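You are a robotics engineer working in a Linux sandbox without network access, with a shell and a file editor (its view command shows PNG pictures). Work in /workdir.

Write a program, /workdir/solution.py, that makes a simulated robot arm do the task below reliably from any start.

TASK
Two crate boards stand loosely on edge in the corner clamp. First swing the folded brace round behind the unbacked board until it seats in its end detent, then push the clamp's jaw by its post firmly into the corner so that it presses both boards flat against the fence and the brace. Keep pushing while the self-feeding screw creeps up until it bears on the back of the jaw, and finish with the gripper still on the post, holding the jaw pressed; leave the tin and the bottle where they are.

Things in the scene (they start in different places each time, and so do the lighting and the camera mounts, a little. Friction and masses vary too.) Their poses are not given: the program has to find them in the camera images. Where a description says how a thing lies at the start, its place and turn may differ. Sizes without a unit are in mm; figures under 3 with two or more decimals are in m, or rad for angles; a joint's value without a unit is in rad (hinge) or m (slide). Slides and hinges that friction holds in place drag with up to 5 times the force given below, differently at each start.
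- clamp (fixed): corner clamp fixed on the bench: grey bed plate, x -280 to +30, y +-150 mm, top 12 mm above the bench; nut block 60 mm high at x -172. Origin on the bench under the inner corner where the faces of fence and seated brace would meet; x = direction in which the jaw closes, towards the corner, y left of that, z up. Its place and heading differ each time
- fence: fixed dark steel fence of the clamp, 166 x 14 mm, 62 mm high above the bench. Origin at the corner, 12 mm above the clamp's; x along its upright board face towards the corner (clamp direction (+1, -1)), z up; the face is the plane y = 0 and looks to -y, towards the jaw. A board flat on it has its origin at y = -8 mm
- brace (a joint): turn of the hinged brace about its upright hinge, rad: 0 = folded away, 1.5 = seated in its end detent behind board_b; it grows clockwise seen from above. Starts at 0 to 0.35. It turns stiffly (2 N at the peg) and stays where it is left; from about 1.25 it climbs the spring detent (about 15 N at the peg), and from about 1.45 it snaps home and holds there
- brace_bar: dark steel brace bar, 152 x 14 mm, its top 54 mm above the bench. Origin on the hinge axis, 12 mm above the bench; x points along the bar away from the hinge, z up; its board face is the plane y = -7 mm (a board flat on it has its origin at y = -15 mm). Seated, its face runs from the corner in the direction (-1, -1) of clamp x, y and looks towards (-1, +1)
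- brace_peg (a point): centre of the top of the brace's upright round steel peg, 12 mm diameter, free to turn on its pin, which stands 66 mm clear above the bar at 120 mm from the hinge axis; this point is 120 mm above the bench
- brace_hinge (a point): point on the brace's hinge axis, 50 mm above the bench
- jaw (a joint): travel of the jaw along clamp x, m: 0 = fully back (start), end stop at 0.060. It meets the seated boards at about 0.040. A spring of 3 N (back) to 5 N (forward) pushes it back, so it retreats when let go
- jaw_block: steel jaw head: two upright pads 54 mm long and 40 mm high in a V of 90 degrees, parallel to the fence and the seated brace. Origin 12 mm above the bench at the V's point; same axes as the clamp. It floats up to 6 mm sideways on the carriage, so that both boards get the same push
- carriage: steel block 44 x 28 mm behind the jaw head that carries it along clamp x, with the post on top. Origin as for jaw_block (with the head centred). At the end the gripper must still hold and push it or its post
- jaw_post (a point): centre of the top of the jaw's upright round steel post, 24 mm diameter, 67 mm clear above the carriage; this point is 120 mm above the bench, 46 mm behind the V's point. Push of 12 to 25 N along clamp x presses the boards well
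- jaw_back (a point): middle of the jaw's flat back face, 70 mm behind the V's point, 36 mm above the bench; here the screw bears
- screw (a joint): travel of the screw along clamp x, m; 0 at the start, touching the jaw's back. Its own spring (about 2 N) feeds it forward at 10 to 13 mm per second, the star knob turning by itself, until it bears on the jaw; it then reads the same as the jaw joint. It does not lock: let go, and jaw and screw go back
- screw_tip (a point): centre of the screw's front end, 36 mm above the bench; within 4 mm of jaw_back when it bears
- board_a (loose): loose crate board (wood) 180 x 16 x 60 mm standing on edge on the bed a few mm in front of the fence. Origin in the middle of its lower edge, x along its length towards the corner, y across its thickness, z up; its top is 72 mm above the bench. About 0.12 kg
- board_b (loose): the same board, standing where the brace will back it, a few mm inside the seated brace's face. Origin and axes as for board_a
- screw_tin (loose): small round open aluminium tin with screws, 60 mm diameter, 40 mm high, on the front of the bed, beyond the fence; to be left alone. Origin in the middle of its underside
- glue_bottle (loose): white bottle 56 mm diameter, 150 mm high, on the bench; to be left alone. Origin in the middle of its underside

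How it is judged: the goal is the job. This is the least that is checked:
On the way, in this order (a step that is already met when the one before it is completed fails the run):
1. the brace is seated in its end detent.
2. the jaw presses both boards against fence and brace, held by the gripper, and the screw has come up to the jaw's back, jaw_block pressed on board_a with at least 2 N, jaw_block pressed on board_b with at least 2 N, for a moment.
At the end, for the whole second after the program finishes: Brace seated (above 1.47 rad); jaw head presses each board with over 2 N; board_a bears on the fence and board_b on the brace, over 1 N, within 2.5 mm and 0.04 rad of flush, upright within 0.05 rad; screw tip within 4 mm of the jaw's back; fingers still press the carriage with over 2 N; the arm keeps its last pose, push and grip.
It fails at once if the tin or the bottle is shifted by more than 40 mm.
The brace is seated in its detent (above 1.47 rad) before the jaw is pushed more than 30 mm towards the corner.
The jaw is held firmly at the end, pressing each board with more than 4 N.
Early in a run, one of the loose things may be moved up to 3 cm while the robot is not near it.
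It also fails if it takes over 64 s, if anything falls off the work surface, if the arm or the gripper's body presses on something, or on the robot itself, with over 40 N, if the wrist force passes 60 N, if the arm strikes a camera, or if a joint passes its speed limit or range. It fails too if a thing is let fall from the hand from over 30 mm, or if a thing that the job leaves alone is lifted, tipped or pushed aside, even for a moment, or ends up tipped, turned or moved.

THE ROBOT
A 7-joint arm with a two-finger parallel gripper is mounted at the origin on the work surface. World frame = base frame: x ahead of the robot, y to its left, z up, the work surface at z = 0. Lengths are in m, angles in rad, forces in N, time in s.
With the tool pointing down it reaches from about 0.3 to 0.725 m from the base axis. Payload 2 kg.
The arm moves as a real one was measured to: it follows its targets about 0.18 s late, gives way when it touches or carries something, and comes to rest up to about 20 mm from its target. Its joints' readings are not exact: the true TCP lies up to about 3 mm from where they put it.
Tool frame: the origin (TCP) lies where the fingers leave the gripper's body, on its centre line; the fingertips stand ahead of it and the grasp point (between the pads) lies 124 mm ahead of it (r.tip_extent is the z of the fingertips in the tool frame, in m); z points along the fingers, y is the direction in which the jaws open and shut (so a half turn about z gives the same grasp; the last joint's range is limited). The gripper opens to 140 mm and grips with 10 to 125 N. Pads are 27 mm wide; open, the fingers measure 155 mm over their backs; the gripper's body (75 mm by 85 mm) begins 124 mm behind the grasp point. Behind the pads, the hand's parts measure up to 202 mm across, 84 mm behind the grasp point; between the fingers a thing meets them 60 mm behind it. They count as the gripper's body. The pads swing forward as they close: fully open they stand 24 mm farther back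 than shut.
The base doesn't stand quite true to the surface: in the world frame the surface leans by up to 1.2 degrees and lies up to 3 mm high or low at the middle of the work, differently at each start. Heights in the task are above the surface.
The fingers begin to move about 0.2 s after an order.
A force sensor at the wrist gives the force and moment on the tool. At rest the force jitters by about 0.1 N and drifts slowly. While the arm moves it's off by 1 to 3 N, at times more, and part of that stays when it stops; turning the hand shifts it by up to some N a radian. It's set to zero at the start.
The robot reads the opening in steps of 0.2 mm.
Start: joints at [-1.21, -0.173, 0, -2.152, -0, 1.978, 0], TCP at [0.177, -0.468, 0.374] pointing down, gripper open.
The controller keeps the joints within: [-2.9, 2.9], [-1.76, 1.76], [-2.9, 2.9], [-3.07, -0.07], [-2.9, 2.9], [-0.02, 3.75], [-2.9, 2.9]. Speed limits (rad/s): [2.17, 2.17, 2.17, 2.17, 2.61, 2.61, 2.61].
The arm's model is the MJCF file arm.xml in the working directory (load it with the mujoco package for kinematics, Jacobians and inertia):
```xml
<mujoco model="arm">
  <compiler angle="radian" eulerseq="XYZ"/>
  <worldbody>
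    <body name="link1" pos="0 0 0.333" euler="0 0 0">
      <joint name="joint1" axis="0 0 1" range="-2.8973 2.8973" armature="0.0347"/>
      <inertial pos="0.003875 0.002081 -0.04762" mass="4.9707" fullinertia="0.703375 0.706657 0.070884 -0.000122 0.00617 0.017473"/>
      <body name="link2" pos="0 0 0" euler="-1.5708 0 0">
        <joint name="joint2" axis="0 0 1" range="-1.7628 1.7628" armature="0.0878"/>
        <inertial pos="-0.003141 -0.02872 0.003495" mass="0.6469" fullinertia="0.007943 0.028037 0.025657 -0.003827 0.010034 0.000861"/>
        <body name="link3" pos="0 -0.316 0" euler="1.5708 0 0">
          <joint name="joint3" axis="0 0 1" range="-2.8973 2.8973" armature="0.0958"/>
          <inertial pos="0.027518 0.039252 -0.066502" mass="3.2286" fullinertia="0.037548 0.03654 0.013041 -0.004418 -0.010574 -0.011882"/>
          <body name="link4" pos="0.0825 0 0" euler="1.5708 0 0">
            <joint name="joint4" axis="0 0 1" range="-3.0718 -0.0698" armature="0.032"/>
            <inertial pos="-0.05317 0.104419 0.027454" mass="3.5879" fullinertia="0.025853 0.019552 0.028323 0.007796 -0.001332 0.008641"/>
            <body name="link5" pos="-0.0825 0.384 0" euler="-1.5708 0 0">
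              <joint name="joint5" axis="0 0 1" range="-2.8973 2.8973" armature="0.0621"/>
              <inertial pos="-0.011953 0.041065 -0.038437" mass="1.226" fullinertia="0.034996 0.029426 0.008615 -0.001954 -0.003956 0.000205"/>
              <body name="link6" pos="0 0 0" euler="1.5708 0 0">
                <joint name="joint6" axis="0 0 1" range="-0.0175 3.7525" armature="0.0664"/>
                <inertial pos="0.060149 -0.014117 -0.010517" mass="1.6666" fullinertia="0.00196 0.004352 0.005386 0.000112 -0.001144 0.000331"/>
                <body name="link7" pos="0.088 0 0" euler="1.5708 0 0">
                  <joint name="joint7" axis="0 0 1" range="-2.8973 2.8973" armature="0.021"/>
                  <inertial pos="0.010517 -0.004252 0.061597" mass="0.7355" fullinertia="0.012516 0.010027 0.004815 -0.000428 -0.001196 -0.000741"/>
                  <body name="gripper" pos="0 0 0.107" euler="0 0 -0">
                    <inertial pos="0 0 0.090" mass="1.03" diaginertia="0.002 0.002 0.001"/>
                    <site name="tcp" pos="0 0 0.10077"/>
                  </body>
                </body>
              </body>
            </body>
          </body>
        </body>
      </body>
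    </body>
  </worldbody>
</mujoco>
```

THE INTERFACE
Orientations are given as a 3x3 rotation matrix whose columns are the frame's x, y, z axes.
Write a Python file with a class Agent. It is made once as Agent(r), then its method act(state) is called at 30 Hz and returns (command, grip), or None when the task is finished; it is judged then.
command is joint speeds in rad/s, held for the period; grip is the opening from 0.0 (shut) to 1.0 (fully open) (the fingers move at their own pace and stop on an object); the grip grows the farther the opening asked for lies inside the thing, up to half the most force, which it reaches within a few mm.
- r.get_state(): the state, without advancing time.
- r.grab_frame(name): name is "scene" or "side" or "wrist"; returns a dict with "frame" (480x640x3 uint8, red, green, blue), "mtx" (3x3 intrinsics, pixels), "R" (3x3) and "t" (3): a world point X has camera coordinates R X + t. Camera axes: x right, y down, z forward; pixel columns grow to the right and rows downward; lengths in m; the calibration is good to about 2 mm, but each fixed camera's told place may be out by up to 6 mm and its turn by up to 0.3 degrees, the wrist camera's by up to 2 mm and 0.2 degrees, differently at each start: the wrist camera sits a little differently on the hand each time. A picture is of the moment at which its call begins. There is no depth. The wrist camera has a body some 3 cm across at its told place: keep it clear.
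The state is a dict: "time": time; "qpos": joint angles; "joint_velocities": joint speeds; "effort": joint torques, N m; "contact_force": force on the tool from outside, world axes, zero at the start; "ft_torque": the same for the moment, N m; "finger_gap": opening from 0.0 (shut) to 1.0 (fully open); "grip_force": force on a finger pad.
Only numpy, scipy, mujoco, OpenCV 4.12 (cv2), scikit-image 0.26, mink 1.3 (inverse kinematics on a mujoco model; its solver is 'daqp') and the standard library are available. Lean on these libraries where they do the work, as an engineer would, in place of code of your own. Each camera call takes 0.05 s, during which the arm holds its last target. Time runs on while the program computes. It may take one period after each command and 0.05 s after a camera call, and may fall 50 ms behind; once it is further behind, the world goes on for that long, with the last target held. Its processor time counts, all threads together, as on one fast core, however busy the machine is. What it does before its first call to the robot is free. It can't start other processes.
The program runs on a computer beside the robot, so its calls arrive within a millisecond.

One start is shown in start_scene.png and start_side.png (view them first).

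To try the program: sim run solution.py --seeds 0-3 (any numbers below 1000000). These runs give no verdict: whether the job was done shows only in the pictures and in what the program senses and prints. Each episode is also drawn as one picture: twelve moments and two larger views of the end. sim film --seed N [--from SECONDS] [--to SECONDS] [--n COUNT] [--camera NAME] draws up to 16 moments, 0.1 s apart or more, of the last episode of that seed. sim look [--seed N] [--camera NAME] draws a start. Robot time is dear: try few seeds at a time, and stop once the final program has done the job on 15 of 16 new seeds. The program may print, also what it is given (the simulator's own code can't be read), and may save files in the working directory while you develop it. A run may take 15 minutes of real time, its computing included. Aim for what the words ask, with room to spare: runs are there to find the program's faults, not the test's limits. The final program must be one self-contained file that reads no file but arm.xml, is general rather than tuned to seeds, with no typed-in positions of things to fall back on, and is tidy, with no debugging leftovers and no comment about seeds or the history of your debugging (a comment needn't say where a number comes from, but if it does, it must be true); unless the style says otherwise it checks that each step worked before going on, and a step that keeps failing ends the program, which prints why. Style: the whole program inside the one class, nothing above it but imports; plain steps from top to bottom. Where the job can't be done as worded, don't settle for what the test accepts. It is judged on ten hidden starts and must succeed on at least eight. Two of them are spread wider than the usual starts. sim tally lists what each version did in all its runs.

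View /workdir/start_scene.png

View /workdir/start_side.png

```bash
cd /workdir; ls -la; sim --help; nproc; which python python3; python3 -V
```

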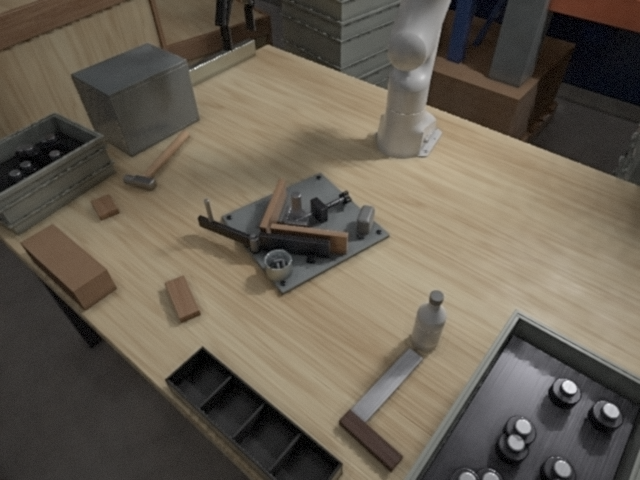

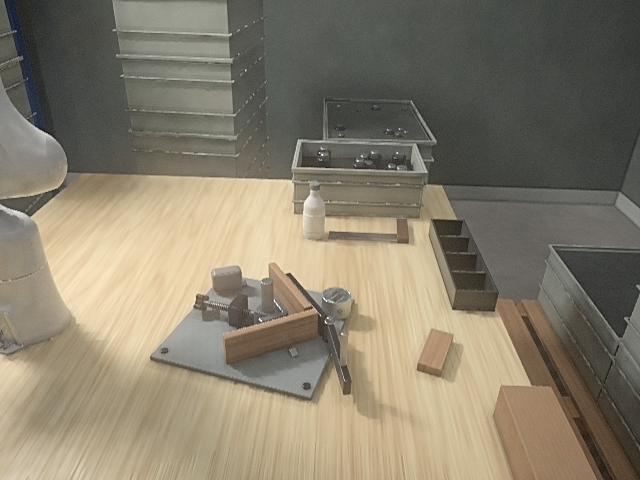

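```text
total 840
drwxr-xr-x  3 agent agent   4096 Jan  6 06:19 .
drwxr-xr-x 23 root  root    4096 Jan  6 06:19 ..
-rw-r--r--  1 agent agent   2537 Jan  1  1970 arm.xml
drwxr-xr-x  2 agent agent   4096 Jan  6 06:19 pics
-rw-r--r--  1 agent agent 420229 Jan  1  1970 start_scene.png
-rw-r--r--  1 agent agent 418627 Jan  1  1970 start_side.png
usage: sim [-h] {run,look,film,tally} ...

positional arguments:
  {run,look,film,tally}

options:
  -h, --help            show this help message and exit
4
/bin/python
/bin/python3
Python 3.13.15
```

```bash
cd /workdir; for c in run look film tally; do sim $c --help; done; ls pics; sim look --seed 1; sim look --seed 1 --camera wrist; ls pics; pip list 2>/dev/null
```

```text
usage: sim run [-h] [--seeds SEEDS] [--film] program

positional arguments:
  program

options:
  -h, --help     show this help message and exit
  --seeds SEEDS
  --film
usage: sim look [-h] [--seed SEED] [--camera CAMERA]

options:
  -h, --help       show this help message and exit
  --seed SEED
  --camera CAMERA
usage: sim film [-h] [--seed SEED] [--from START] [--to STOP] [--n N]
                [--camera CAMERA]

options:
  -h, --help       show this help message and exit
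  --seed SEED
  --from START
  --to STOP
  --n N
  --camera CAMERA
usage: sim tally [-h] [program]

positional arguments:
  program

options:
  -h, --help  show this help message and exit
picture: /workdir/pics/look_1.png
picture: /workdir/pics/look_2.png
look_1.png
look_2.png
```

```bash
cd /workdir; for s in 2 3 4 5 6 7; do sim look --seed $s; done; python -c "
import cv2,glob
for f in sorted(glob.glob('pics/*')): print(f,cv2.imread(f).shape)"
```

View /workdir/pics/look_1.png

View /workdir/pics/look_2.png

```text
picture: /workdir/pics/look_3.png
picture: /workdir/pics/look_4.png
picture: /workdir/pics/look_5.png
picture: /workdir/pics/look_6.png
picture: /workdir/pics/look_7.png
picture: /workdir/pics/look_8.png
pics/look_1.png (480, 640, 3)
pics/look_2.png (480, 640, 3)
pics/look_3.png (480, 640, 3)
pics/look_4.png (480, 640, 3)
pics/look_5.png (480, 640, 3)
pics/look_6.png (480, 640, 3)
pics/look_7.png (480, 640, 3)
pics/look_8.png (480, 640, 3)
```

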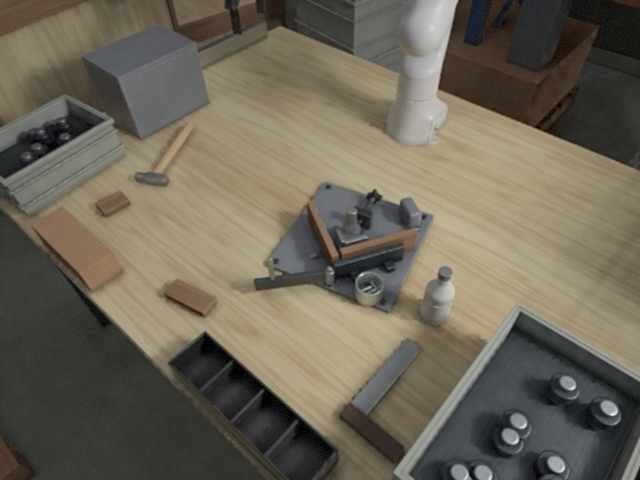

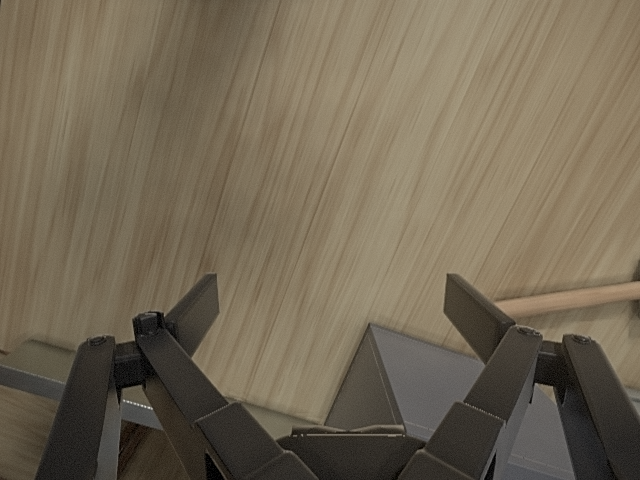

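```bash
cd /workdir; python -c "
import cv2,numpy as np
im=[cv2.imread(f'pics/look_{i}.png') for i in range(3,9)]
cv2.imwrite('m.png',np.vstack([np.hstack(im[:3]),np.hstack(im[3:])]))"
```

View /workdir/m.png

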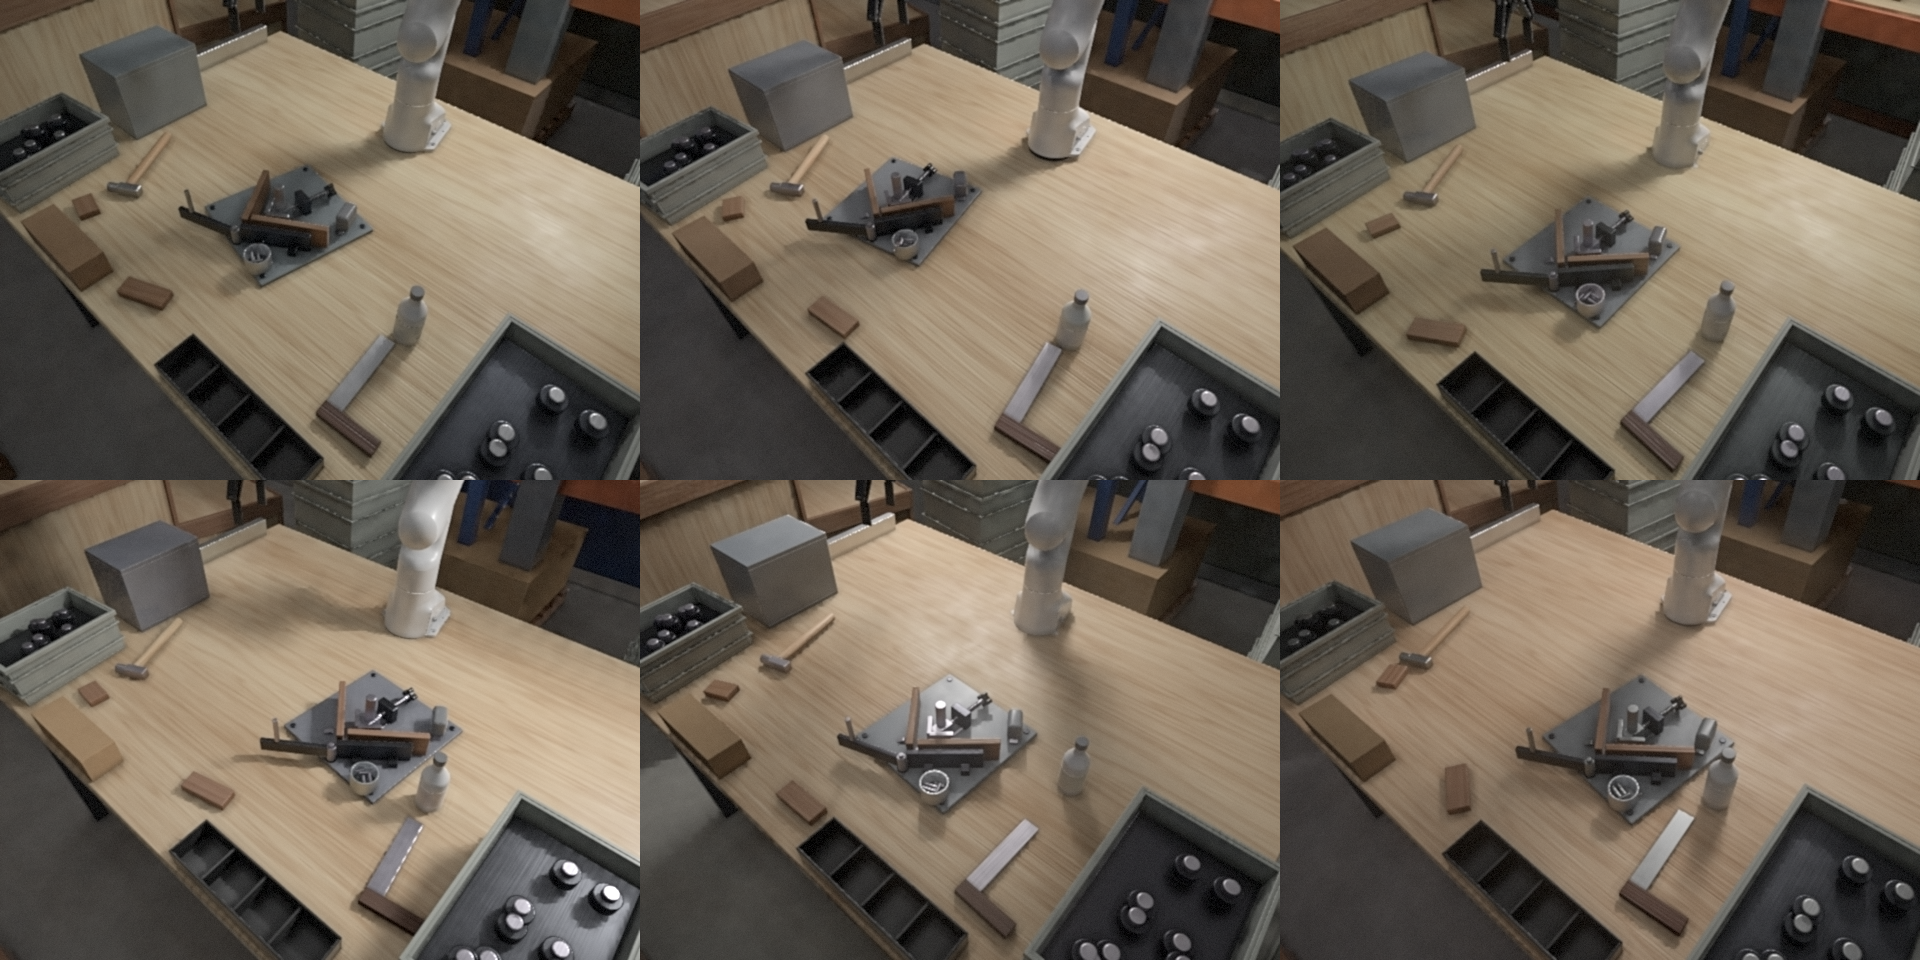

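```bash
mkdir -p /workdir/dev /workdir/data; cd /workdir; cat > dev/collect.py <<'E'
import numpy as np, mujoco, pickle, time, os
from scipy.spatial.transform import Rotation as Rot
class Agent:
    def __init__(s,r):
        s.r=r; s.m=mujoco.MjModel.from_xml_path('arm.xml'); s.d=mujoco.MjData(s.m); s.g=s.run(); s.log=[]; s.fr=[]
    def fk(s,q):
        s.d.qpos[:]=q; mujoco.mj_kinematics(s.m,s.d); mujoco.mj_comPos(s.m,s.d)
        return s.d.site_xpos[0].copy(), s.d.site_xmat[0].reshape(3,3).copy()
    def ik(s,p,R,q):
        q=q.copy()
        for i in range(50):
            a,B=s.fk(q); e=np.r_[p-a,Rot.from_matrix(R@B.T).as_rotvec()]
            J=np.zeros((6,7)); mujoco.mj_jacSite(s.m,s.d,J[:3],J[3:],0)
            q+=0.7*J.T@np.linalg.solve(J@J.T+1e-4*np.eye(6),e)
        return q
    def act(s,st):
        s.st=st
        try: v=next(s.g)
        except StopIteration:
            pickle.dump((s.fr,s.log),open(f'data/c_{time.time():.0f}_{os.getpid()}.pkl','wb')); return None
        s.q=s.q+v/30; s.log.append((dict(st),s.q.copy()))
        return v,1.0
    def grab(s,n):
        f=s.r.grab_frame(n); f['name']=n; f['q']=np.array(s.r.get_state()['qpos']); s.fr.append(f); return f
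    def go(s,p,yaw,T):
        R=Rot.from_euler('z',yaw).as_matrix()@np.diag([1,-1,-1.])
        q0=s.q.copy(); g=q0.copy(); g[0]=np.arctan2(p[1],p[0]); q1=s.ik(np.array(p),R,g); n=int(T*30)
        for i in range(1,n+1):
            u=i/n; yield (q0+(q1-q0)*(10*u**3-15*u**4+6*u**5)-s.q)*30
        for i in range(20): yield np.zeros(7)
        print(p,s.fk(s.st['qpos'])[0], np.round(s.q-s.st['qpos'],4), s.st['contact_force'])
    def run(s):
        s.q=np.array(s.st['qpos']); print(s.st, s.r.tip_extent, [a for a in dir(s.r) if a[0]!='_'])
        for n in ['scene','side','wrist']:
            f=s.grab(n); print(n,f['mtx'],-f['R'].T@f['t'])
        p,R=s.fk(s.q); print(R, R.T@(-f['R'].T@f['t']-p), R.T@f['R'].T)
        yield from s.go([.45,0,.45],0,2.5); s.grab('wrist')
        yield from s.go([.55,0,.38],0,1.5); s.grab('wrist')
        yield from s.go([.45,-.1,.36],0,1.5); s.grab('wrist')
E
sim run dev/collect.py --seeds 0; ls data
```

```text
seed 0: ran (9.1 s)
  peaks (forces smoothed over 0.04 s; joint_speed as a share of its limit): {'wrist_N': 1.06, 'joint_speed': 0.42}
  printed:
    {'time': 0.0, 'qpos': array([-1.21001357e+00, -1.72369891e-01,  2.60157741e-05, -2.15422262e+00,
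           -5.86243492e-08,  1.97834054e+00,  2.57249155e-05]), 'joint_velocities': array([-1.35123801e-03,  9.06081663e-05, -1.30469396e-03,  1.90998783e-04,
            4.14993140e-04,  1.78287201e-03,  6.63790951e-05]), 'effort': array([ -0.13415105, -25.46401904,  -0.26529832,  24.41155883,
             0.63929365,   2.72856837,   0.05015189]), 'contact_force': array([0., 0., 0.]), 'ft_torque': array([-0.00223334, -0.00144461, -0.0033593 ]), 'grip_force': 0.0, 'finger_gap': 0.9997499999999999} 0.1431 ['IKError', 'get_state', 'grab_frame', 'tip_extent']
    scene [[466.20010054   0.         327.31537724]
     [  0.         466.20010054 247.43652371]
     [  0.           0.           1.        ]] [1.05580684 0.56309048 0.83799805]
    side [[519.71677193   0.         316.43014758]
     [  0.         519.71677193 243.06644722]
     [  0.           0.           1.        ]] [ 0.56106781 -0.83770864  0.66746482]
    wrist [[343.59217854   0.         318.46847279]
     [  0.         343.59217854 241.85694612]
     [  0.           0.           1.        ]] [ 0.13857167 -0.39443516  0.453473  ]
    [[ 3.53005636e-01 -9.35620377e-01 -1.23736448e-03]
     [-9.35614603e-01 -3.53007805e-01  3.28699439e-03]
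     [-3.51217825e-03 -2.63126700e-06 -9.99993832e-01]] [-0.08165044  0.00960395 -0.08060738] [[ 7.58816646e-04  9.69552743e-01  2.44881404e-01]
     [-9.99999581e-01  6.10353471e-04  6.82152433e-04]
     [ 5.11918549e-04 -2.44881819e-01  9.69552800e-01]]
    [0.45, 0, 0.45] [4.55023160e-01 2.68461336e-04 4.41636020e-01] [ 0.0052 -0.0123 -0.0057  0.0111 -0.     -0.0289 -0.    ] [-2.10447564 -1.13410127 -0.19379512]
    [0.55, 0, 0.38] [5.45310132e-01 2.37521377e-04 3.75337310e-01] [ 0.0052  0.008  -0.0057  0.0201 -0.     -0.0057 -0.    ] [-2.25497697 -0.99439147 -0.12796066]
    [0.45, -0.1, 0.36] [ 0.45555475 -0.09725404  0.35636662] [-0.0103 -0.0285  0.0027 -0.0229 -0.0022  0.0132 -0.0248] [-1.92987759 -0.7874225  -0.09925885]
seed 0 drawn, picture: /workdir/pics/film_1_0.png
1 run
c_1799216510_1345.pkl
```

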